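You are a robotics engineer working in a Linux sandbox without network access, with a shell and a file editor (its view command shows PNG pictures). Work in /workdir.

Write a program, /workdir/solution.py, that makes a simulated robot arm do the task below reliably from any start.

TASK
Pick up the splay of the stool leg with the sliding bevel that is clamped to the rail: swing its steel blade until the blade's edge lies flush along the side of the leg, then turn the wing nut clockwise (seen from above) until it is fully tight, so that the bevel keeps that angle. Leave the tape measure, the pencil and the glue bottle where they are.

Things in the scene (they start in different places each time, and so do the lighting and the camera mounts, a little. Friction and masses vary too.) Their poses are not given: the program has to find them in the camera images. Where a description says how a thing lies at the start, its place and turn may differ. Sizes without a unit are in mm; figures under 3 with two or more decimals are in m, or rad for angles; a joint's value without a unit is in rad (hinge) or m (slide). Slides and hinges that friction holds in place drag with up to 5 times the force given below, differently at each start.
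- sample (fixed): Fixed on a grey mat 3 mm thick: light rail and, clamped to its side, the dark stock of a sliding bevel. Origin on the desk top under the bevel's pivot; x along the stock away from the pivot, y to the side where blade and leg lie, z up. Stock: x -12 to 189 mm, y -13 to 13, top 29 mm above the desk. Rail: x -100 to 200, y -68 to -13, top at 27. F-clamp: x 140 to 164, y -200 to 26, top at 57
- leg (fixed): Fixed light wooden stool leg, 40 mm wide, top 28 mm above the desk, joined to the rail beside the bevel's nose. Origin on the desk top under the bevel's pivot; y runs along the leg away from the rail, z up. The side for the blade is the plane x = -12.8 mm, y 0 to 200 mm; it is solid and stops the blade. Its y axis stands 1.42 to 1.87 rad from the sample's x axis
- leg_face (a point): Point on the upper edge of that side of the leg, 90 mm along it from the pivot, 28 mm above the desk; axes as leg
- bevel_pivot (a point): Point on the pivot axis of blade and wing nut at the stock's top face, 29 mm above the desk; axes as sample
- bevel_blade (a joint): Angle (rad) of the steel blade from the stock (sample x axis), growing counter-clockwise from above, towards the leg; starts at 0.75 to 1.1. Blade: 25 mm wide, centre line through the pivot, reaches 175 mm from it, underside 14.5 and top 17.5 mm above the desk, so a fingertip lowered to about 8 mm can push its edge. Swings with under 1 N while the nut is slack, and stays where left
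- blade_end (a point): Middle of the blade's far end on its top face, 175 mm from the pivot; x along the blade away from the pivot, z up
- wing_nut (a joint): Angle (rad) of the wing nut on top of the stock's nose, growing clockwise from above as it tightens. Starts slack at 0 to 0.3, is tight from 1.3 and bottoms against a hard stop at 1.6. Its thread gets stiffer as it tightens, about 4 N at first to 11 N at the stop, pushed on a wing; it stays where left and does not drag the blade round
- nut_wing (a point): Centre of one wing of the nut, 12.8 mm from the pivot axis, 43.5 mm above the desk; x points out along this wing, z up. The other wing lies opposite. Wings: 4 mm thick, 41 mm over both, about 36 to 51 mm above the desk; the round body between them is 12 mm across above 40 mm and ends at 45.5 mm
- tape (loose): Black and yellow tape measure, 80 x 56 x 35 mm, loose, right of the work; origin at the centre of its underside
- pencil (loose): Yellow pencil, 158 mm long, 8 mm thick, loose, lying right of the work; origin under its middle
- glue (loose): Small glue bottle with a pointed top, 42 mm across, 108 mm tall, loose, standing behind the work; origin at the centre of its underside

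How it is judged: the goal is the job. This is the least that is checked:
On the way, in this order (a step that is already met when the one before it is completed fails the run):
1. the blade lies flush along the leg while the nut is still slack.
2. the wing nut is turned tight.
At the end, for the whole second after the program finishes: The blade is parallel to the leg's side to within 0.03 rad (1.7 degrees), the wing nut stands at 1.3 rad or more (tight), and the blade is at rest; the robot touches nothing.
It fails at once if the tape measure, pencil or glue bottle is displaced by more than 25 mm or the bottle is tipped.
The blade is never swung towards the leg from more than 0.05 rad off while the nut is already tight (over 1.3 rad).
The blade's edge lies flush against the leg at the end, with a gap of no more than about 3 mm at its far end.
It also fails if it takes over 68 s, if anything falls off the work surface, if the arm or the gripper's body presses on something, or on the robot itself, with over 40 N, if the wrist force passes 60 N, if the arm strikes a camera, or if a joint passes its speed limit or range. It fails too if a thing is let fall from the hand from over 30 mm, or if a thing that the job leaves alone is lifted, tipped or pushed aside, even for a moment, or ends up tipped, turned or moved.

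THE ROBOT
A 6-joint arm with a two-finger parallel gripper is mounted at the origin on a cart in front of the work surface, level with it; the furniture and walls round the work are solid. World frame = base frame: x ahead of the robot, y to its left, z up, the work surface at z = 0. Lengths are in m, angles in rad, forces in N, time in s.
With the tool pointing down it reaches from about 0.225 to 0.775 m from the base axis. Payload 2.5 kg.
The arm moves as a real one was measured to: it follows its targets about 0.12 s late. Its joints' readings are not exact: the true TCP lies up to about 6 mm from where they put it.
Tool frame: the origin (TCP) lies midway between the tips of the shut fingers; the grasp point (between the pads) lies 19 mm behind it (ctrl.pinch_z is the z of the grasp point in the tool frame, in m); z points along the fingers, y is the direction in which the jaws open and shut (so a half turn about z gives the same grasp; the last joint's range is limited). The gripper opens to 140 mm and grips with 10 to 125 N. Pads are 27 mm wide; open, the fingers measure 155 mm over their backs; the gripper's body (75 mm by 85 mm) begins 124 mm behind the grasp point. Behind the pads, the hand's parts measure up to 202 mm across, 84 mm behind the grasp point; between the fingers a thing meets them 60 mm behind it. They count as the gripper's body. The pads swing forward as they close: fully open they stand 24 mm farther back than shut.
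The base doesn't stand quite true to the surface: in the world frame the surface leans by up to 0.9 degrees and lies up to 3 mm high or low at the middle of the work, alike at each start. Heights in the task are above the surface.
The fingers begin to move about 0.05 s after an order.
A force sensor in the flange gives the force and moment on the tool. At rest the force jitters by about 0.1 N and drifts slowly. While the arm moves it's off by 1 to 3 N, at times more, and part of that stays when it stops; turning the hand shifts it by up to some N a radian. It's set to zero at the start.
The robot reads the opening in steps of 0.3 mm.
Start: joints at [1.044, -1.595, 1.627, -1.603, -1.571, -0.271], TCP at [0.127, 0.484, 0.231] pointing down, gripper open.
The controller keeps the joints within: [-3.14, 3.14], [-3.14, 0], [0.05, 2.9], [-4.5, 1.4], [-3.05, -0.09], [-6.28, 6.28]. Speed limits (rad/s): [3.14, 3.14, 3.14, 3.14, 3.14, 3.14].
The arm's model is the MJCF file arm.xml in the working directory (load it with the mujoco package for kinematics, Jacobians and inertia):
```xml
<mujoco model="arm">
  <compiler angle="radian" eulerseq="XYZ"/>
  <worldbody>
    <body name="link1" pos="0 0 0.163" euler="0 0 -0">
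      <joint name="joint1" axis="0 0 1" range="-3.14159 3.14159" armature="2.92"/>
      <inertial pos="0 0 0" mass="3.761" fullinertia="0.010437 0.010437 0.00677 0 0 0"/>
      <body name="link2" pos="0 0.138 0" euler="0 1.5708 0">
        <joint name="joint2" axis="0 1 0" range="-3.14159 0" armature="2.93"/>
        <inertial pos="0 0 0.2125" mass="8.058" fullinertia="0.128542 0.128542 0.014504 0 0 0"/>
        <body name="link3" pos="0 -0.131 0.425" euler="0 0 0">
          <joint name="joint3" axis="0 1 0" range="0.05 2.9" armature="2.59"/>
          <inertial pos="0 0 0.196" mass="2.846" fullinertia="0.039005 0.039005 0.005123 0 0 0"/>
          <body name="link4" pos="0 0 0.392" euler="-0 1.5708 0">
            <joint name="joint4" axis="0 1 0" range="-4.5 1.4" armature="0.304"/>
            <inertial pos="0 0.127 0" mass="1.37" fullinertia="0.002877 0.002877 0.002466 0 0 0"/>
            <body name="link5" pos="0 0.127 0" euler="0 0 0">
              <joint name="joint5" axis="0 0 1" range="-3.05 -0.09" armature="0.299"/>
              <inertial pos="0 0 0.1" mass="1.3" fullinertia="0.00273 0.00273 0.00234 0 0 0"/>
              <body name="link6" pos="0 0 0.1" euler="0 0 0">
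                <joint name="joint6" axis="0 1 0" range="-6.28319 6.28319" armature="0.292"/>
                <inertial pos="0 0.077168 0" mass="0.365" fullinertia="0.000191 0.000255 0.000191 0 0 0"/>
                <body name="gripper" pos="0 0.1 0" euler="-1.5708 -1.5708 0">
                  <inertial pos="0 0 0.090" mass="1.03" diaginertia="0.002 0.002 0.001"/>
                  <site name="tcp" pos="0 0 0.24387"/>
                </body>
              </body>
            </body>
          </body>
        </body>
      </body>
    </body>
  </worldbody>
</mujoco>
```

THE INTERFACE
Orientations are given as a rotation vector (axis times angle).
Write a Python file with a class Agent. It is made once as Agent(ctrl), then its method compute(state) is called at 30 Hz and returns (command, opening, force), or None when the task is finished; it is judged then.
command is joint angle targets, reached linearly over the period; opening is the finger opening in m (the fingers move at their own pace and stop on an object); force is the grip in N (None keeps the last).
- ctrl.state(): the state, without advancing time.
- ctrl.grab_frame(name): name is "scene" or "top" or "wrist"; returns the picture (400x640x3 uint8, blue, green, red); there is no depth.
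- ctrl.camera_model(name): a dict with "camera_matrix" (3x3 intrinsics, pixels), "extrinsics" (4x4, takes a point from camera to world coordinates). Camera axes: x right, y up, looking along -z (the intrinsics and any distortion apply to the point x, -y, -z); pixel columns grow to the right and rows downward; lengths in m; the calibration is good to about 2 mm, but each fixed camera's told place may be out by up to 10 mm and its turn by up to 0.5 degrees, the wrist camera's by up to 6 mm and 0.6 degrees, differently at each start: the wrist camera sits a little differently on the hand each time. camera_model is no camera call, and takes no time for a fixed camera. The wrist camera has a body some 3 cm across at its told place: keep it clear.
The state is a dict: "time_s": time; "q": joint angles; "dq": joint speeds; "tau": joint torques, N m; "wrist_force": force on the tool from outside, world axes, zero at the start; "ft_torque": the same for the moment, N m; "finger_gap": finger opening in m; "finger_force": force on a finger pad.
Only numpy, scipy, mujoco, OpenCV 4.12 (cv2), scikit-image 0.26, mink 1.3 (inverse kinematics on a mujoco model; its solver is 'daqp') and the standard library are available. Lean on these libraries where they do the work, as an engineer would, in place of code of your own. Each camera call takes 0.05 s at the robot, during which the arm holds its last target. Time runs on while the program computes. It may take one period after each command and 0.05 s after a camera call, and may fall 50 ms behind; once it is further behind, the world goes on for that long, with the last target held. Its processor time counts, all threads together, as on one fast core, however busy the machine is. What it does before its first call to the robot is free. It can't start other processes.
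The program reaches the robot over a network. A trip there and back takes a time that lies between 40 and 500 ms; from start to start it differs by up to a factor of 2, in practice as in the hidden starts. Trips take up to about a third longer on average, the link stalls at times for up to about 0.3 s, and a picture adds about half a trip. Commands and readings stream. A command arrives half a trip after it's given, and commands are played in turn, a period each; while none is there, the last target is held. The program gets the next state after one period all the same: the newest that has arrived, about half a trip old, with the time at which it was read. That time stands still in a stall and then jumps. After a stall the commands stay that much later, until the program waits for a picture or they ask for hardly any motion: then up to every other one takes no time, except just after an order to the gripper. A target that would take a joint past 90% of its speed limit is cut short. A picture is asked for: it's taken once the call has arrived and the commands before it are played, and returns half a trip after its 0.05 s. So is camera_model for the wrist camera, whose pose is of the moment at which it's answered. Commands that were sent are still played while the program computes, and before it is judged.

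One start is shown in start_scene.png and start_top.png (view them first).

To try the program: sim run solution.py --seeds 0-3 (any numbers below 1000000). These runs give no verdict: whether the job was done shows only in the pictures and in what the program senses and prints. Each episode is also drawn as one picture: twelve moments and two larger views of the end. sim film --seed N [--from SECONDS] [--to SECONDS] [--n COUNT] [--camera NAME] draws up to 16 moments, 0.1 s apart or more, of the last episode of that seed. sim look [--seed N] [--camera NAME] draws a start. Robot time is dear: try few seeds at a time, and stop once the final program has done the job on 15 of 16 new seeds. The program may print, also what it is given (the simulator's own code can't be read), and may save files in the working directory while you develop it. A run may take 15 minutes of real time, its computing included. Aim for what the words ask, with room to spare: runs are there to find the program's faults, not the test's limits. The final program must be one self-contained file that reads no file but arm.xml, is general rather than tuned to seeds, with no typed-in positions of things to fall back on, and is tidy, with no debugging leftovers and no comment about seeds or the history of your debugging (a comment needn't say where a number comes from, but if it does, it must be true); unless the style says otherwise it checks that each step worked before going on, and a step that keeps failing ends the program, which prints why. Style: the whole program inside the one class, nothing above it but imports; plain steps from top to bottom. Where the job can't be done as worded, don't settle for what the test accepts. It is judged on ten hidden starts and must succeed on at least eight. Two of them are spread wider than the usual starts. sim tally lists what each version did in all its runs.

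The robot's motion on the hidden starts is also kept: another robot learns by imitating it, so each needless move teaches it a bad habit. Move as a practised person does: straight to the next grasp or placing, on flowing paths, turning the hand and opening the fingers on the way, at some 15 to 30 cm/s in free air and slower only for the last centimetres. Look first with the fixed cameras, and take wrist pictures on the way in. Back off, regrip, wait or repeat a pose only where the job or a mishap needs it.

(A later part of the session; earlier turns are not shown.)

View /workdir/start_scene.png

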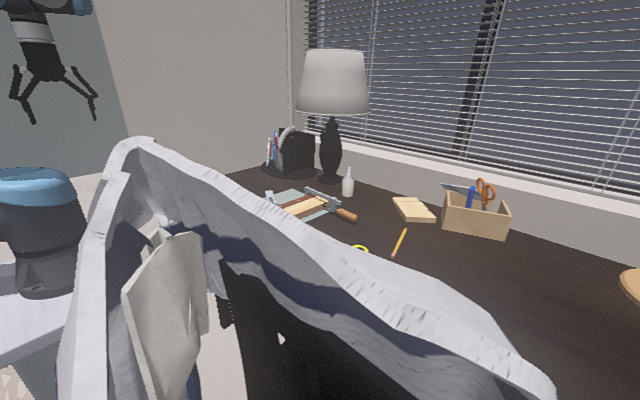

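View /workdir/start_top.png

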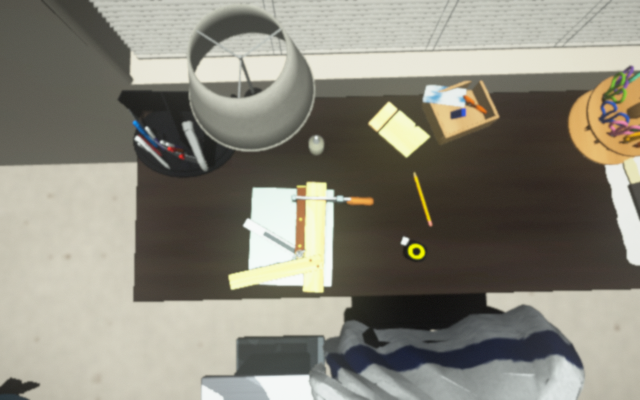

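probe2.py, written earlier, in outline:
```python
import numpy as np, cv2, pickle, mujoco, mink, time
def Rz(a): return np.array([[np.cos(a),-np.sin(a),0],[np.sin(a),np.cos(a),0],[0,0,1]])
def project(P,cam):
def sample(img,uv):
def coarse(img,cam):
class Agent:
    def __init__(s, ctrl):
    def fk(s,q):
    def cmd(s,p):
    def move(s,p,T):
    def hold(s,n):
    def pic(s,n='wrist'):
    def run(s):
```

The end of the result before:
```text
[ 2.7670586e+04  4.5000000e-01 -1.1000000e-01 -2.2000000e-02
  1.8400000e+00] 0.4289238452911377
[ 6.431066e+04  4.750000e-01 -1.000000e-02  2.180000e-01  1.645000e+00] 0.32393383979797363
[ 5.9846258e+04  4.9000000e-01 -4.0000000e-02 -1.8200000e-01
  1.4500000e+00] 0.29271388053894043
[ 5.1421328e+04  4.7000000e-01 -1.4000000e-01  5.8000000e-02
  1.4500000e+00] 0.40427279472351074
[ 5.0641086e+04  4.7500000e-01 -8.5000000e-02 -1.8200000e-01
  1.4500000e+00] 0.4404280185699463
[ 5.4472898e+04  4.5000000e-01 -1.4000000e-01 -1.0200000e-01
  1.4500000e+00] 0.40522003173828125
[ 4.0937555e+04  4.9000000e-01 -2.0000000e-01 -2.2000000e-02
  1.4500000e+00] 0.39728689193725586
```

```bash
cd /workdir; sim run probe2.py --seeds 1; cat > v.py <<'E'
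import pickle,glob,numpy as np,cv2,sys
np.set_printoptions(precision=4,suppress=True,linewidth=160)
o=pickle.load(open(sorted(glob.glob('d/p2*'))[-1],'rb'))
ims=[cv2.resize(p[1],None,fx=1.5,fy=1.5,interpolation=cv2.INTER_CUBIC) for p in o['pics'][1:]]
cv2.imwrite('m.png',np.vstack([np.hstack(ims[i:i+2]) for i in (0,2,4)]))
L=[l for l in o['log'] if l[0]=='touch']
for l in L[-32:]: print(l[3]['time_s'],l[1][:3]*1e3,l[2][:3]*1e3,l[3]['wrist_force'],l[3]['finger_gap'])
E
python v.py
```

View /workdir/m.png

```text
seed 1: ran (16.82 s, 0.23 s of it while the program computed)
  peaks (forces smoothed over 0.04 s; joint_speed as a share of its limit): {'wrist_N': 23.45, 'joint_speed': 0.38}
  printed:
    0.47500000000000003 -0.009999999999999343 0.21840734641020987 1.645
seed 1 drawn, picture: /workdir/pics/film_2_1.png
1 run
9.8333 [546.5212  52.5277   4.2667] [546.5241  52.5269   5.2787] [-5.0752  4.1282  0.5502] 0.0
9.8667 [546.5212  52.5277   4.1333] [546.5254  52.5308   5.1455] [-5.1232  3.936   0.3706] 0.0
9.9 [546.5212  52.5277   4.    ] [546.5188  52.5277   5.0073] [-5.3461  4.0287  0.3492] 0.0
9.9333 [546.5212  52.5277   3.8667] [546.5194  52.5276   4.8741] [-5.0663  4.3617  0.3511] 0.0
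9.9667 [546.5212  52.5277   3.7333] [546.5226  52.5313   4.7474] [-5.3752  3.9838  0.0951] 0.0
10.0 [546.5212  52.5277   3.6   ] [546.5225  52.5271   4.6142] [-5.1842  4.1151  0.1144] 0.0
10.0333 [546.5212  52.5277   3.4667] [546.523   52.527    4.4811] [-5.1282  4.0221  0.2412] 0.0
10.0667 [546.5212  52.5277   3.3333] [546.5235  52.5269   4.348 ] [-5.0344  4.1779  0.1459] 0.0
10.1 [546.5212  52.5277   3.2   ] [546.5213  52.5273   4.211 ] [-5.1207  4.0949  0.1165] 0.0
10.125 [546.5212  52.5277   3.0667] [546.5236  52.5269   4.1141] [-5.067   4.116   0.6654] 0.0
10.1667 [546.5212  52.5277   2.9333] [546.5221  52.5272   3.9449] [-5.0355  4.0558  0.759 ] 0.0
10.2 [546.5212  52.5277   2.8   ] [546.523   52.5312   3.8118] [-4.7059  3.9057  0.5908] 0.0
10.2333 [546.5212  52.5277   2.6667] [546.5227  52.5271   3.6787] [-4.9468  3.8538  0.5013] 0.0
10.2667 [546.5212  52.5277   2.5333] [546.5229  52.527    3.5457] [-4.7155  3.9078  0.1989] 0.0
10.3 [546.5212  52.5277   2.4   ] [546.5231  52.527    3.4127] [-4.7893  3.8733  0.2448] 0.0
10.3333 [546.5212  52.5277   2.2667] [546.5232  52.527    3.2796] [-4.8714  3.9776  0.1279] 0.0
10.3667 [546.5212  52.5277   2.1333] [546.5233  52.527    3.1466] [-4.9658  3.9089  0.2712] 0.0
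10.4 [546.5212  52.5277   2.    ] [546.5234  52.527    3.0136] [-4.8268  4.1482  0.4741] 0.0
10.4333 [546.5212  52.5277   1.8667] [546.556   52.5262   2.9225] [-6.1984  4.3219  4.6134] 0.0
10.4583 [546.5212  52.5277   1.7333] [546.5805  52.5247   2.8974] [-7.2656  4.5965  6.2544] 0.0
10.5083 [546.5212  52.5277   1.7333] [546.6137  52.5307   2.8512] [-8.5735  4.7593  9.8767] 0.0
10.5333 [546.5212  52.5277   1.7333] [546.6293  52.5307   2.8262] [-9.4674  4.7646 11.3355] 0.0
10.5667 [546.5212  52.5277   1.7333] [546.6483  52.5324   2.8023] [-10.7559   5.0387  13.698 ] 0.0
10.6083 [546.5212  52.5277   1.7333] [546.6716  52.5292   2.7679] [-12.0329   5.2702  16.7346] 0.0
10.6333 [546.5212  52.5277   1.7333] [546.6843  52.5361   2.7481] [-12.9575   5.3217  18.4982] 0.0
10.6667 [546.5212  52.5277   1.7333] [546.6936  52.5328   2.727 ] [-13.9454   5.4469  20.5592] 0.0
10.7 [546.5212  52.5277   1.7333] [546.704   52.5358   2.7214] [-14.285    5.3301  21.2496] 0.0
10.7333 [546.5212  52.5277   1.7333] [546.7081  52.5374   2.7224] [-14.488    5.2937  21.4171] 0.0
10.7667 [546.5212  52.5277   1.7333] [546.7122  52.5327   2.7236] [-14.4479   5.1563  21.4113] 0.0
10.7917 [546.5212  52.5277   1.7333] [546.7096  52.5353   2.7171] [-14.5429   5.2145  21.6691] 0.0
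10.8417 [546.5212  52.5277   1.7333] [546.7129  52.5348   2.7209] [-14.6578   5.1847  21.4983] 0.0
10.8667 [546.5212  52.5277   1.7333] [546.7102  52.5352   2.717 ] [-14.8059   5.3374  21.3642] 0.0
```

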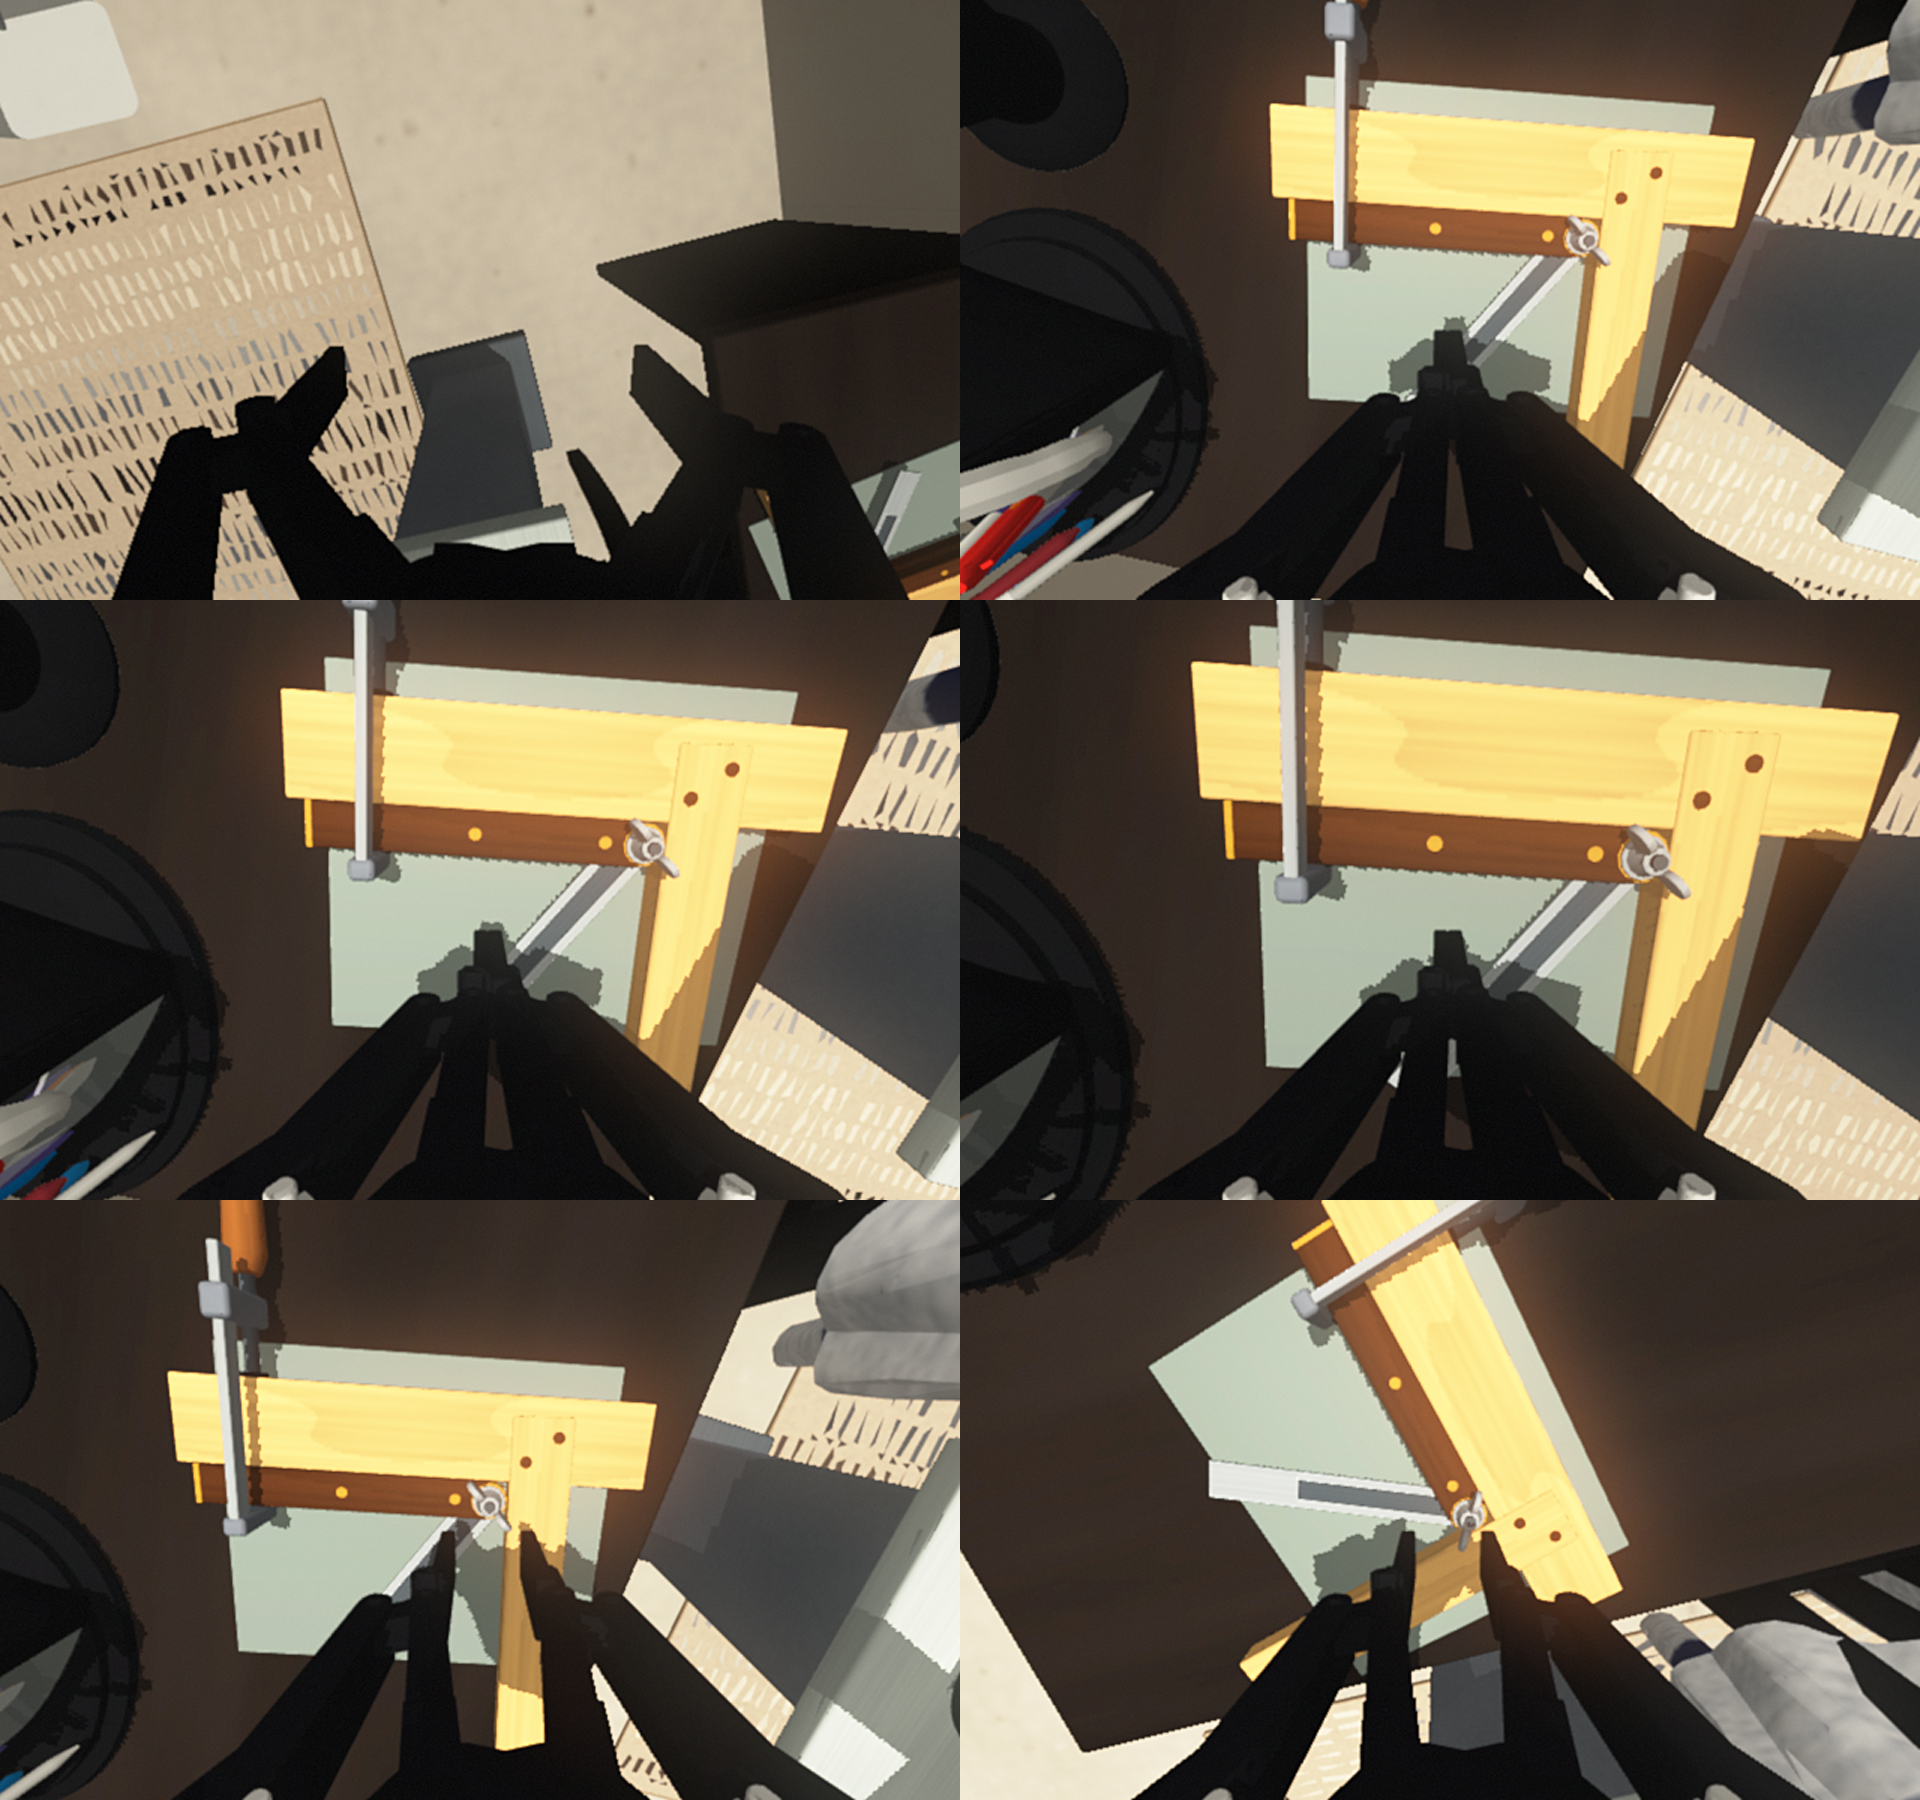

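```bash
cd /workdir; cat > v2.py <<'E'
from probe2 import *
import glob
o=pickle.load(open(sorted(glob.glob('d/p2*'))[-1],'rb'))
m=mujoco.MjModel.from_xml_path('arm.xml'); d=mujoco.MjData(m)
np.set_printoptions(precision=4,suppress=True,linewidth=160)
def crop(i,u,v,pts=None):
    c=cv2.resize(o['pics'][i][1][v-30:v+30,u-30:u+30],None,fx=8,fy=8,interpolation=cv2.INTER_CUBIC)
    if pts is not None:
        for p in pts: cv2.circle(c,tuple(np.round((p-[u-30,v-30]+.5)*8).astype(int)),3,(0,0,255),-1)
    return c
def tips(i):
    _,im,cm,st=o['pics'][i]; d.qpos[:]=st['q']; mujoco.mj_kinematics(m,d)
    T=np.eye(4); T[:3,:3]=d.site_xmat[0].reshape(3,3); T[:3,3]=d.site_xpos[0]
    E=np.linalg.inv(T)@cm['extrinsics']; print(E[:3].ravel(),st['finger_gap']); g=st['finger_gap']/2; z=-.024 if g>.06 else 0
    return project(np.array([[x,s*(g+t),z] for x in(.0135,-.0135) for s in(1,-1) for t in (0,.0075)]),(cm['camera_matrix'],E))
cv2.imwrite('m.png',np.vstack([np.hstack([crop(1,220,250,tips(1)),crop(1,432,250,tips(1)),crop(2,325,235,tips(2)),crop(6,325,225,tips(6))]),np.hstack([crop(2,415,160),crop(3,430,165),crop(4,462,173),crop(5,326,210,tips(5))])]))
E
python v2.py
```

View /workdir/m.png

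```text
[-0.0002  0.9693  0.2461  0.0821  1.      0.0001  0.0004 -0.0105  0.0003  0.2461 -0.9693 -0.226 ] 0.13992
[-0.0002  0.9693  0.2461  0.0821  1.      0.0001  0.0004 -0.0105  0.0003  0.2461 -0.9693 -0.226 ] 0.13992
[-0.0003  0.9693  0.2461  0.0821  1.      0.0002  0.0004 -0.0105  0.0003  0.2461 -0.9693 -0.226 ] 0.0
[-0.0001  0.9693  0.2461  0.0821  1.      0.      0.0003 -0.0106  0.0003  0.2461 -0.9693 -0.226 ] 0.03498
[-0.0002  0.9693  0.2461  0.0821  1.      0.0001  0.0004 -0.0105  0.0003  0.2461 -0.9693 -0.226 ] 0.03498
```

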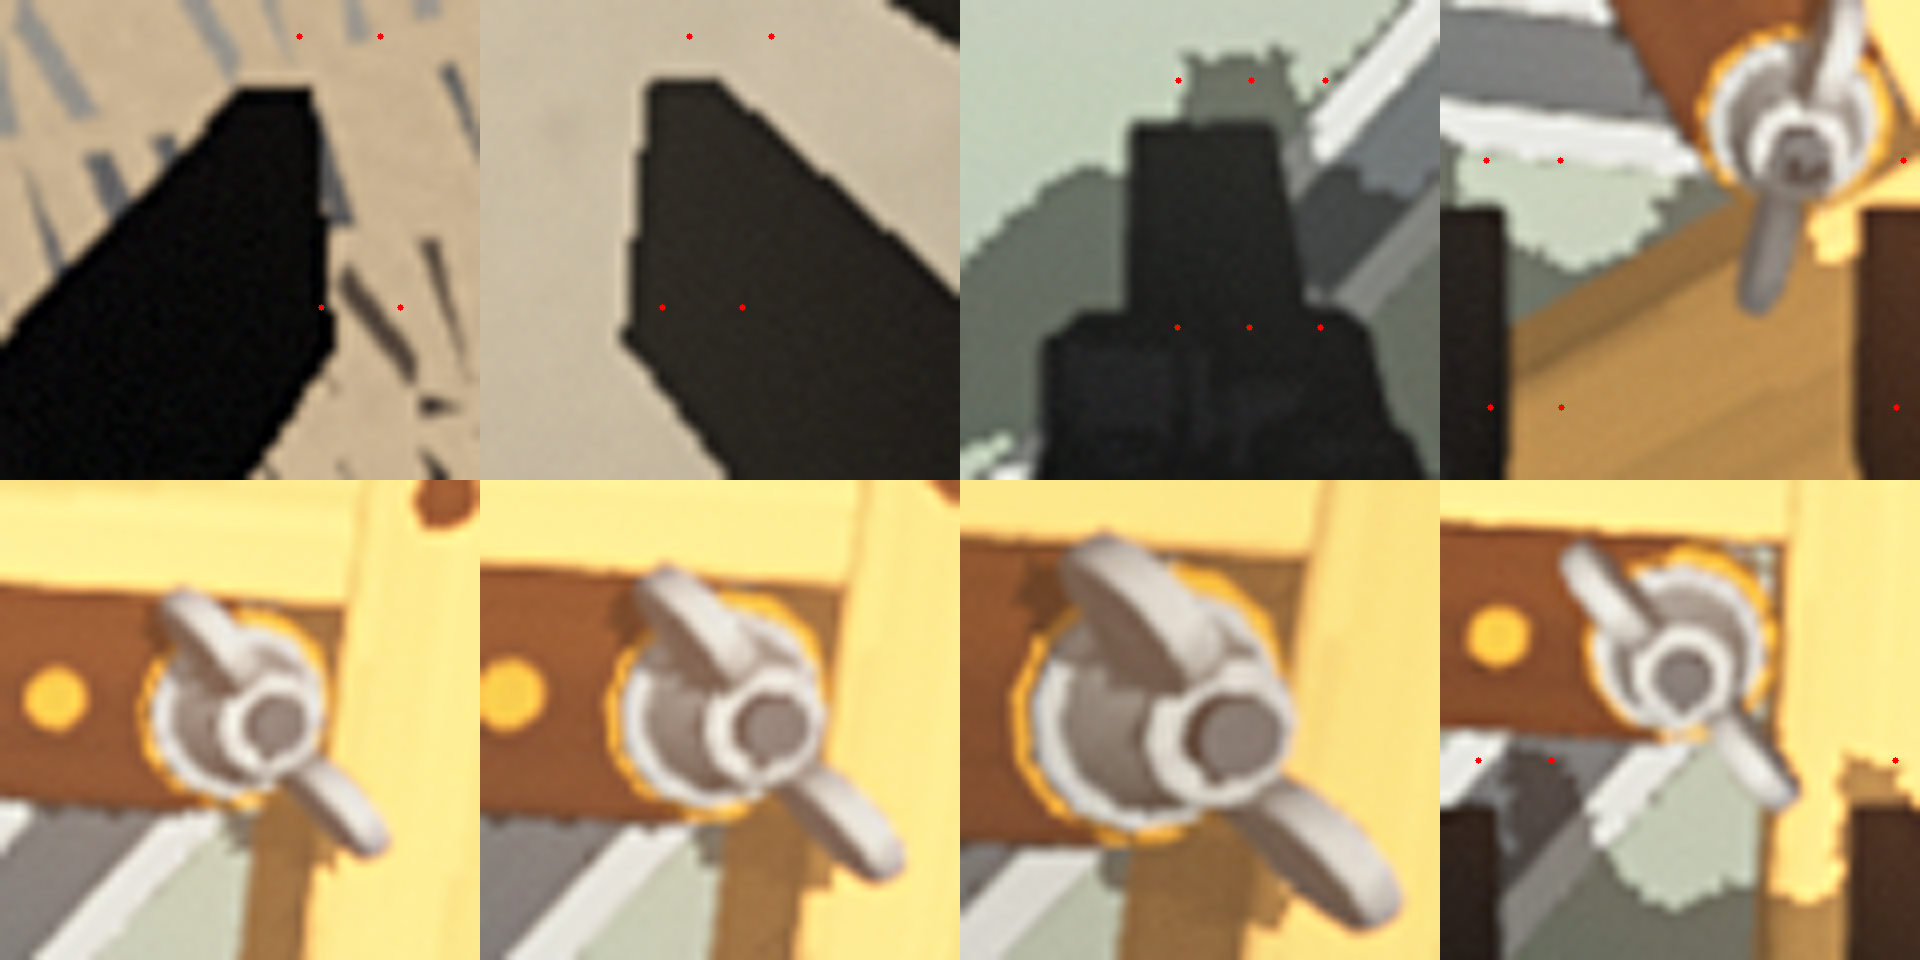

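```bash
cd /workdir; cat > solution.py <<'E'
import cv2
import mink
import mujoco
import numpy as np
from scipy.interpolate import BSpline
from scipy.optimize import least_squares
from scipy.spatial.transform import Rotation


class Agent:
    """Swings the bevel's blade flush to the leg, then tightens the wing nut.

    The hand always points down, so a hand pose is (x, y, z, yaw). The work's pose is
    (x, y, z, lean about x, lean about y, yaw, leg angle), with its origin under the pivot.
    """

    PERIOD = 1 / 30
    SPEED, TURN_RATE = 0.25, 1.3        # mean pace in free air, m/s and rad/s

    PAD_HALF_WIDTH, PAD_THICKNESS, PAD_OPEN_SETBACK = 0.0135, 0.0075, 0.024
    RAIL_TOP, LEG_TOP, STOCK_TOP, BLADE_TOP = 0.027, 0.028, 0.029, 0.0175
    LEG_SIDE, LEG_WIDTH = 0.0128, 0.040
    STOCK_HALF_WIDTH, BLADE_HALF_WIDTH = 0.013, 0.0125

    LOOK_HEIGHT, PUSH_HEIGHT = 0.065, 0.009      # fingertip heights above the desk
    NUT_LOOK_HEIGHT, NUT_GRIP_HEIGHT = 0.075, 0.041
    NUT_OPENING, NUT_GRIP = 0.036, 60.0
    FLUSH_TOLERANCE = 0.025
    TRIES = 3

    class Failed(Exception):
        """A step did not work; the message says why."""

    def __init__(self, ctrl):
        self.ctrl = ctrl
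        model = mujoco.MjModel.from_xml_path("arm.xml")
        self.commanded = mink.Configuration(model)
        self.measured = mink.Configuration(model)
        self.tcp_task = mink.FrameTask("tcp", "site", position_cost=1.0, orientation_cost=1.0)
        self.state = ctrl.state()
        self.commanded.update(self.state["q"])
        self.target = self.hand_pose()
        self.opening, self.grip = self.state["finger_gap"], self.NUT_GRIP
        self.steps = self.job()

    def compute(self, state):
        self.state = state
        try:
            return next(self.steps, None)
        except self.Failed as why:
            print(f"Stopped: {why}")
            return None

    # ------------------------------------------------------------------ the job

    def job(self):
        # Find the work from above, and the wrist camera's true mount from the fingers it sees.
        top = self.fixed_view("top")
        self.work = self.fit_work(top, self.search_work(top))
        self.blade = self.find_blade(top)
        self.mount = self.fit_mount()

        # Go to the blade, shutting the fingers, and take a close look before going down.
        self.opening = 0.0
        yield from self.move(self.behind_blade(self.LOOK_HEIGHT))
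        view = yield from self.wrist_view()
        self.work = self.fit_work(view, self.search_work(view, near=self.work))
        self.blade = self.find_blade(view)
        self.wings = self.find_wings(view)

        # Swing the blade to the leg, go over the nut, and see from there that it lies flush.
        for _ in range(self.TRIES):
            pressed = yield from self.swing_blade()
            yield from self.go_over_nut()
            yield from self.inspect()
            if pressed and self.blade_is_flush():
                break
            yield from self.return_to_blade()
        else:
            raise self.Failed("the blade does not come to lie flush along the leg")

        # Turn the nut to its stop, lift off, and see how far it has turned.
        turned = 0.0
        for _ in range(self.TRIES):
            before = self.wings
            at_stop = yield from self.turn_nut(turned)
            yield from self.inspect()
            turned += (before - self.wings + 0.5) % np.pi - 0.5
            if at_stop and turned > 1.2:
                break
            yield from self.move(self.over_nut(self.NUT_LOOK_HEIGHT))
        else:
            raise self.Failed(f"the nut is not at its stop after turning {turned:.2f} rad")

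        if not self.blade_is_flush():
            raise self.Failed("the nut is tight, but the blade is no longer flush")
        print(f"Done: blade {self.work[6] - self.blade:+.3f} rad from the leg, "
              f"nut turned {turned:.2f} rad to its stop")

    def swing_blade(self):
        """Lowers the shut fingers behind the blade and sweeps it round; True if the leg stops it."""
        start = self.behind_blade(self.PUSH_HEIGHT)
        yield from self.move(self.behind_blade(0.035), start, speed=0.09, guard=20.0)

        x, y, _ = self.to_work(start[:3])
        radius, first = np.hypot(x, y), np.arctan2(y, x)
        flush = self.work[6] - np.arcsin((self.BLADE_HALF_WIDTH + self.PAD_THICKNESS) / radius)
        arc = [self.push_pose(radius * np.cos(a), radius * np.sin(a), self.PUSH_HEIGHT)
               for a in np.linspace(first, flush - 0.003 / radius, 7)[1:]]
        yield from self.move(*arc, speed=0.08, guard=35.0)

        push = self.work_rotation().apply([-np.sin(self.work[6]), np.cos(self.work[6]), 0])
        return (yield from self.press(np.r_[push, 0], lambda: -self.state["wrist_force"] @ push,
                                      rise=6.0, rate=0.006, lead=0.0018, travel=0.008))

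    def go_over_nut(self):
        """Lifts away from the blade and arcs over to the nut, opening the fingers once clear."""
        x, y, _ = self.to_work(self.target[:3])
        x, y = x + 0.006 * np.sin(self.work[6]), y - 0.006 * np.cos(self.work[6])
        end = self.over_nut(self.NUT_LOOK_HEIGHT)
        for command in self.move(self.push_pose(x, y, 0.015),
                                 self.push_pose(x, y, self.NUT_LOOK_HEIGHT), end, speed=0.15):
            yield command
            if self.to_work(self.hand_pose()[:3])[2] > 0.035:
                self.opening = self.NUT_OPENING
        self.opening = self.NUT_OPENING

    def return_to_blade(self):
        self.opening = 0.0
        yield from self.move(self.behind_blade(self.LOOK_HEIGHT))

    def turn_nut(self, turned):
        """Pinches the wings, turns them clockwise, lets go and lifts; True if the stop was felt."""
        yield from self.move(self.over_nut(0.058), self.over_nut(self.NUT_GRIP_HEIGHT),
                             speed=0.06, guard=20.0)
        self.opening = 0.0
        yield from self.hold(0.6)
        clockwise = np.array([0, 0, 0, -1.0])
        yield from self.move(self.target + clockwise * max(1.25 - turned, 0), turn_rate=0.9)
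        at_stop = yield from self.press(clockwise, lambda: self.state["ft_torque"][2],
                                        rise=1.0, rate=0.3, lead=0.1, travel=1.0)
        self.opening = self.NUT_OPENING
        yield from self.hold(0.4)
        yield from self.move(self.target + [0, 0, 0.05, 0], speed=0.1)
        return at_stop

    def inspect(self):
        view = yield from self.wrist_view()
        self.work = self.fit_work(view, self.work)
        self.blade = self.find_blade(view)
        self.wings = self.find_wings(view)

    def blade_is_flush(self):
        return abs(self.work[6] - self.blade) < self.FLUSH_TOLERANCE

    # ------------------------------------------------------------------ hand poses on the work

    def work_rotation(self, work=None):
        return Rotation.from_euler("XYZ", (self.work if work is None else work)[3:6])

    def to_world(self, points, work=None):
        work = self.work if work is None else work
        return np.asarray(points) @ self.work_rotation(work).as_matrix().T + work[:3]

    def to_work(self, point):
        return self.work_rotation().apply(point - self.work[:3], inverse=True)

    def push_pose(self, x, y, height):
        """Finger backs parallel to the leg, wrist camera on the pivot's side."""
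        yaw = self.work[5] + self.work[6] - np.pi
        return np.r_[self.to_world([x, y, height]), yaw]

    def behind_blade(self, height):
        """Between blade and stock, with room to both."""
        slant = self.work[6] - self.blade
        back = (self.BLADE_HALF_WIDTH + self.PAD_THICKNESS * abs(np.cos(slant))
                + self.PAD_HALF_WIDTH * abs(np.sin(slant)) + 0.007)
        c, s = np.cos(self.blade), np.sin(self.blade)
        along = max(0.09, (self.STOCK_HALF_WIDTH + self.PAD_HALF_WIDTH + 0.008 + back * c) / s)
        return self.push_pose(along * c + back * s, along * s - back * c, height)

    def over_nut(self, height):
        """Pads parallel to the wings, by the shorter turn of the hand."""
        turn = (self.work[5] + self.wings - self.target[3] + np.pi / 2) % np.pi - np.pi / 2
        return np.r_[self.to_world([0, 0, height]), self.target[3] + turn]

    # ------------------------------------------------------------------ motion

    def hand_frame(self):
        self.measured.update(self.state["q"])
        return self.measured.get_transform_frame_to_world("tcp", "site").as_matrix()

    def hand_pose(self):
        frame = self.hand_frame()
        return np.r_[frame[:3, 3], np.arctan2(frame[1, 0], frame[0, 0])]

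    def lag(self):
        """How far the hand, as last reported, is behind its target."""
        lag = self.target - self.hand_pose()
        lag[3] = (lag[3] + np.pi) % (2 * np.pi) - np.pi
        return lag

    def command(self, pose):
        self.target = pose
        down = mink.SO3.from_rpy_radians(np.pi, 0.0, pose[3])
        self.tcp_task.set_target(mink.SE3.from_rotation_and_translation(down, pose[:3]))
        for _ in range(2):
            step = mink.solve_ik(self.commanded, [self.tcp_task], 1.0, "daqp", damping=1e-9)
            self.commanded.integrate_inplace(step, 1.0)
        return self.commanded.q, self.opening, self.grip

    def hold(self, seconds):
        for _ in range(round(seconds / self.PERIOD)):
            yield self.command(self.target)

    def move(self, *poses, speed=SPEED, turn_rate=TURN_RATE, guard=np.inf):
        """One smooth stroke to the last pose, rounding the others; fails on a force over guard."""
        points = np.array([self.target, *poses])
        degree = min(len(poses), 2)
        knots = np.r_[[0] * degree, np.linspace(0, 1, len(points) - degree + 1), [1] * degree]
        path = BSpline(knots, points, degree)(np.linspace(0, 1, 200))
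        strides = np.diff(path, axis=0)
        clock = np.r_[0, np.cumsum(np.maximum(np.linalg.norm(strides[:, :3], axis=1) / speed,
                                              np.abs(strides[:, 3]) / turn_rate))]
        count = int((clock[-1] + 0.35) / self.PERIOD)
        pace = np.minimum(np.arange(1, count + 1), np.arange(count, 0, -1)) * self.PERIOD
        progress = np.cumsum(np.sin(np.pi / 2 * np.minimum(pace / 0.45, 1)) ** 2)
        free_force = self.state["wrist_force"]
        for moment in progress / progress[-1] * clock[-1]:
            yield self.command(np.array([np.interp(moment, clock, axis) for axis in path.T]))
            if np.linalg.norm(self.state["wrist_force"] - free_force) > guard:
                raise self.Failed("the hand met something in its way")

    def press(self, direction, load, rise, rate, lead, travel):
        """Creeps on, never more than lead ahead of the hand, until load() has grown by rise."""
        start, base, gone = self.target, load(), 0.0
        for _ in range(int(3 * travel / rate / self.PERIOD)):
            if load() - base > rise:
                return True
            room = np.clip(lead - self.lag() @ direction, 0, rate * self.PERIOD)
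            gone = min(gone + room, travel)
            yield self.command(start + gone * direction)
        return False

    # ------------------------------------------------------------------ pictures

    def fixed_view(self, name):
        """A view is (picture, intrinsics, camera frame)."""
        camera = self.ctrl.camera_model(name)
        picture = self.ctrl.grab_frame(name).astype(np.float32)
        return picture, camera["camera_matrix"], camera["extrinsics"]

    def wrist_view(self):
        for _ in range(45):
            if np.all(np.abs(self.lag()) < [0.0006, 0.0006, 0.0006, 0.005]):
                break
            yield self.command(self.target)
        picture = self.ctrl.grab_frame("wrist").astype(np.float32)
        self.state = self.ctrl.state()
        return picture, self.wrist_intrinsics, self.hand_frame() @ self.mount

    @staticmethod
    def project(view, points):
        _, intrinsics, frame = view
        rays = ((points - frame[:3, 3]) @ frame[:3, :3] * [1, -1, -1]) @ intrinsics.T
        return rays[..., :2] / rays[..., 2:]

    @staticmethod
    def sample(image, pixels):
        return cv2.remap(image, pixels.astype(np.float32), None, cv2.INTER_LINEAR)

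    @staticmethod
    def turned(x, y, z, angle):
        """The points (x, y, z) turned about the z axis; all arguments broadcast."""
        c, s = np.cos(angle), np.sin(angle)
        return np.stack(np.broadcast_arrays(x * c - y * s, x * s + y * c, z), axis=-1)

    def fit_edges(self, picture, edges, tints, prior, spread, start, reaches):
        """Adjusts parameters until the model's edges lie on those in the picture.

        edges(parameters) gives each edge's two ends in pixels. Going along an edge, its
        tint (weights on blue, green and red) is stronger on the left.
        Returns the parameters and the share of each edge that was found in its place.
        """
        along = np.linspace(0, 1, 24)[:, None]

        def points(parameters):
            ends = edges(parameters)
            return ends[:, :1] + along * (ends[:, 1:] - ends[:, :1])

        parameters = start
        for reach in reaches:
            expected = points(parameters)
            tangent = expected[:, -1:] - expected[:, :1]
            normal = tangent[..., ::-1] * [1, -1] / np.linalg.norm(tangent, axis=2, keepdims=True)
            offsets = np.arange(-reach, reach + 0.1, 0.25)
            probes = expected[:, :, None] + offsets[:, None] * normal[:, :, None]
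            profile = np.array([self.sample(picture, p) @ tint for p, tint in zip(probes, tints)])
            rise, offsets = profile[..., 8:] - profile[..., :-8], offsets[4:-4]
            peak = rise.max(axis=2, keepdims=True)
            crest = np.abs(offsets - offsets[rise.argmax(axis=2)][..., None]) < 1.6
            weight = np.maximum(rise - 0.5 * peak, 0) * crest + 1e-9
            found = expected + normal * (weight @ offsets / weight.sum(axis=2))[..., None]
            seen = peak[..., 0] > 15

            def misses(parameters):
                return ((points(parameters) - found) * normal).sum(axis=2)

            def residuals(parameters):
                miss = misses(parameters)[seen] / (0.15 * reach)
                return np.r_[np.arcsinh(miss), (parameters - prior) / spread]

            parameters = least_squares(residuals, parameters, x_scale=spread, ftol=1e-4).x
        return parameters, (seen & (np.abs(misses(parameters)) < 1.2)).mean(axis=1)

    def fit_mount(self):
        """The wrist camera's frame in the hand, corrected on the outline of the open pads."""
        picture, self.wrist_intrinsics, frame = self.fixed_view("wrist")
        told = np.linalg.inv(self.hand_frame()) @ frame
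        x, tip = self.PAD_HALF_WIDTH, -self.PAD_OPEN_SETBACK
        inner = self.state["finger_gap"] / 2
        outer = inner + self.PAD_THICKNESS
        outline = np.array([[x, outer, tip - 0.03], [x, outer, tip], [x, inner, tip],
                            [-x, inner, tip], [-x, inner, tip - 0.03]])
        right = np.stack([outline[:-1], outline[1:]], axis=1)
        ends = np.concatenate([right[:, ::-1], right * [1, -1, 1]])
        ends = ends + 0.15 * (ends[:, ::-1] - ends)

        def mount(change):
            frame = told.copy()
            frame[:3, :3] = Rotation.from_rotvec(change[3:]).as_matrix() @ told[:3, :3]
            frame[:3, 3] += change[:3]
            return frame

        change, found = self.fit_edges(
            picture, lambda c: self.project((picture, self.wrist_intrinsics, mount(c)), ends),
            [np.ones(3) / 3] * len(ends), np.zeros(6), np.array([0.002] * 3 + [0.003] * 3),
            np.zeros(6), (16, 8, 4, 3))
        if found.mean() < 0.6:
            raise self.Failed("the wrist camera does not see the fingers where they should be")
        return mount(change)

    def search_work(self, view, near=None):
        """The rough pose of the work: where the T of rail and leg best covers light wood."""
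        cell, half = 0.005, 44
        if near is None:
            centre, extent = (0.5, 0.0), 0.7
            shapes = [(yaw, leg) for yaw in np.arange(-np.pi, np.pi, 0.1)
                      for leg in (1.48, 1.645, 1.81)]
        else:
            centre, extent, shapes = near[:2], 0.27, [near[5:]]
        grid = np.arange(-extent, extent, cell)
        x, y = np.meshgrid(centre[0] + grid, centre[1] + grid, indexing="ij")
        wood = np.clip(view[0][..., 2] - view[0][..., 0], 0, view[0][..., 1] - 60).clip(0, 70)
        plan = self.sample(wood, self.project(view, self.turned(x, y, self.LEG_TOP, 0)))
        u, v = np.mgrid[-half:half + 1, -half:half + 1] * cell
        matches = []
        for yaw, leg in shapes:
            a, b, _ = np.moveaxis(self.turned(u, v, 0, -yaw), 2, 0)
            shape = (a > -0.1) & (a < 0.2) & (b > -0.068) & (b < -0.013)
            a, b, _ = np.moveaxis(self.turned(u, v, 0, -yaw - leg), 2, 0)
            shape |= (a > -0.04) & (a < 0.2) & (b > self.LEG_SIDE) & (b < self.LEG_SIDE + self.LEG_WIDTH)
            scores = cv2.matchTemplate(plan, shape.astype(np.float32), cv2.TM_CCOEFF)
            _, score, _, (j, i) = cv2.minMaxLoc(scores)
            matches.append((score, x[i + half, 0], y[0, j + half], 0, 0, 0, yaw, leg))
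        return np.array(max(matches)[1:])

    def fit_work(self, view, start):
        """The exact pose of the work, from those upper edges whose side the camera cannot see."""
        wood, light, dark = [-1, 0, 1], [0, 1, 0], [0, -1, 0]
        far = self.LEG_SIDE + self.LEG_WIDTH
        outline = [  # from, to, height, tint, whether it belongs to the leg
            ((-0.095, -0.068), (0.020, -0.068), self.RAIL_TOP, wood, False),
            ((0.020, -0.068), (0.130, -0.068), self.RAIL_TOP, wood, False),
            ((0.200, -0.064), (0.200, -0.017), self.RAIL_TOP, wood, False),
            ((-0.100, -0.017), (-0.100, -0.064), self.RAIL_TOP, wood, False),
            ((-0.065, -0.013), (-0.096, -0.013), self.RAIL_TOP, wood, False),
            ((0.130, -0.013), (0.025, -0.013), self.STOCK_TOP - 0.001, light, False),
            ((0.130, 0.013), (0.040, 0.013), self.STOCK_TOP, dark, False),
            ((0.025, self.LEG_SIDE), (0.190, self.LEG_SIDE), self.LEG_TOP, wood, True),
            ((0.100, far), (0.015, far), self.LEG_TOP, wood, True),
            ((0.190, far), (0.105, far), self.LEG_TOP, wood, True)]
        flat = np.array([edge[:2] for edge in outline])
        height, tints, on_leg = (np.array([edge[k] for edge in outline]) for k in (2, 3, 4))

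        def ends(work):
            local = self.turned(flat[..., 0], flat[..., 1], height[:, None], on_leg[:, None] * work[6])
            return self.to_world(local, work)

        first, last = np.moveaxis(ends(start), 1, 0)
        outward = np.cross(last - first, [0, 0, 1])
        sight = view[2][:3, 3] - first
        facing = (outward * sight).sum(axis=1) / np.linalg.norm(outward, axis=1) / sight[:, 2]
        use = (facing < 0.04) | (tints == light).all(axis=1)
        prior = np.r_[start[:2], 0, 0, 0, start[5:]]
        spread = np.array([0.02, 0.02, 0.005, 0.005, 0.005, 0.1, 0.1])
        work, found = self.fit_edges(view[0], lambda w: self.project(view, ends(w)[use]),
                                     tints[use], prior, spread, start, (12, 7, 4, 3))
        if found.mean() < 0.45:
            raise self.Failed("the rail and the leg are not found in the picture")
        return work

    def find_blade(self, view):
        """The blade's angle from the stock, by its dark slot between two bright strips."""
        angles = np.arange(0.5, self.work[6] + 0.08, 0.004)[:, None]
        radii = np.linspace(0.03, 0.108, 30)
        brightness = np.log(view[0][..., 0] + 20)

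        def strip(*offsets):
            return np.mean([self.sample(brightness, self.project(view, self.to_world(
                self.turned(radii, offset, self.BLADE_TOP, angles)))) for offset in offsets], axis=0)

        contrast = np.minimum(strip(0.0068, 0.008, 0.0095) - strip(0.0, 0.003, 0.0043),
                              strip(-0.0068, -0.008, -0.0095) - strip(0.0, -0.003, -0.0043))
        score = contrast.clip(0, 0.6).mean(axis=1)
        if score.max() < 0.05:
            raise self.Failed("the blade is not found in the picture")
        return angles[score.argmax(), 0]

    def find_wings(self, view):
        """The wings' direction from the stock (0 to pi): a grey bar over yellow or brown wood."""
        angles = np.arange(0, 2 * np.pi, np.pi / 180)[:, None]
        radii = np.linspace(0.013, 0.019, 7)
        greyness = view[0][..., 0] / (view[0][..., 2] + 20)

        def strip(*offsets):
            return np.mean([self.sample(greyness, self.project(view, self.to_world(
                self.turned(radii, offset, 0.047, angles)))) for offset in offsets], axis=0)

        contrast = strip(-0.0015, 0, 0.0015) - np.maximum(strip(0.004, 0.0055), strip(-0.004, -0.0055))
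        score = contrast.clip(0).mean(axis=1).reshape(2, -1).sum(axis=0)
        if score.max() < 0.05:
            raise self.Failed("the wing nut is not found in the picture")
        return angles[score.argmax(), 0]
E
cat > off.py <<'E'
import pickle,glob,time,numpy as np,cv2,sys
from solution import Agent
np.set_printoptions(precision=4,suppress=True,linewidth=170)
class C:
    def state(s): return s.p[3]
    def camera_model(s,n): return s.p[2]
    def grab_frame(s,n): return s.p[1]
class A(Agent):
    vis=[]
    def fit_edges(s,pic,edges,*a):
        t=time.time(); p,f=super().fit_edges(pic,edges,*a); print('   fit',p,f.round(2),'%.2fs'%(time.time()-t))
        im=cv2.resize(pic.astype('u1'),None,fx=2,fy=2,interpolation=cv2.INTER_CUBIC)
        for e in edges(p): cv2.line(im,*[tuple((((q+.5)*2-.5)*16).astype(int)) for q in e],(0,0,255),1,cv2.LINE_AA,4)
        s.vis.append(im); return p,f
if __name__=='__main__':
    o=pickle.load(open(sorted(glob.glob('d/p2*'))[-1],'rb')); c=C(); P=o['pics']; c.p=P[0]; a=A(c)
    v=a.fixed_view('top'); t=time.time(); w=a.search_work(v); print(w,time.time()-t); a.work=a.fit_work(v,w); print(a.find_blade(v))
    c.p=P[1]; a.mount=a.fit_mount()
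    for p in P[2:]:
        c.p=p; a.state=p[3]; v=(p[1].astype('f4'),a.wrist_intrinsics,a.hand_frame()@a.mount)
        a.work=a.fit_work(v,a.search_work(v,a.work)); print(a.find_blade(v),a.find_wings(v),'tip',a.to_work(a.hand_pose()[:3])*1e3)
        g=p[3]['finger_gap']/2; print('   tips',a.project((0,a.wrist_intrinsics,a.mount),np.array([[.0135,-g-.0075,0],[.0135,g+.0075,0]])).ravel())
    cv2.imwrite('m.png',np.vstack([np.hstack([a.vis[i][:700,250:1200] for i in r]) for r in((0,1),(2,6))]))
E
python off.py
```

View /workdir/m.png

```text
[ 0.465  -0.015   0.      0.      0.      0.2584  1.48  ] 0.4160900115966797
   fit [ 0.4693 -0.0134  0.0165  0.0015  0.004   0.2195  1.6097] [1. 1. 1. 1. 1. 1. 1. 1. 1. 1.] 0.03s
0.9320000000000004
   fit [ 0.0032  0.0041  0.0038 -0.0048  0.0003  0.0035] [0.92 1.   1.   1.   1.   1.   1.   0.  ] 0.02s
   fit [ 0.4786 -0.0264  0.0001 -0.0019 -0.0001  0.2217  1.5989] [1.   1.   1.   1.   1.   1.   0.58 1.   0.79] 0.02s
0.9440000000000004 2.356194490192345 tip [83.602  61.9034 90.0486]
   tips [315.5743 219.7548 334.2161 219.6634]
   fit [ 0.4789 -0.0265 -0.0003 -0.0019 -0.0001  0.2222  1.5983] [1.   1.   1.   1.   1.   1.   0.62 1.   0.67] 0.02s
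0.9440000000000004 2.3736477827122884 tip [83.3976 62.1277 50.4639]
   tips [315.5743 219.7548 334.2161 219.6634]
   fit [ 0.4792 -0.0268 -0.001  -0.0036 -0.0007  0.2235  1.5988] [1.   1.   1.   1.   1.   1.   0.88 1.   0.54] 0.01s
0.9440000000000004 2.356194490192345 tip [83.4685 62.4012  3.9732]
   tips [315.5743 219.7548 334.2161 219.6634]
   fit [ 0.4783 -0.0268  0.     -0.0029  0.      0.2218  1.5859] [1.   1.   1.   1.   1.   1.   1.   0.42 0.29] 0.03s
0.9720000000000004 2.3387411976724017 tip [ 0.4016 16.9102 80.0432]
   tips [293.8275 219.8613 355.942  219.557 ]
   fit [ 0.4798 -0.0256  0.0029  0.0021  0.0015  0.2243  1.5935] [1.   1.   0.   0.42 0.46 1.   0.75 0.67 0.12] 0.03s
0.9400000000000004 2.3387411976724017 tip [-1.31   16.4844 77.0198]
   tips [293.8275 219.8613 355.942  219.557 ]
```

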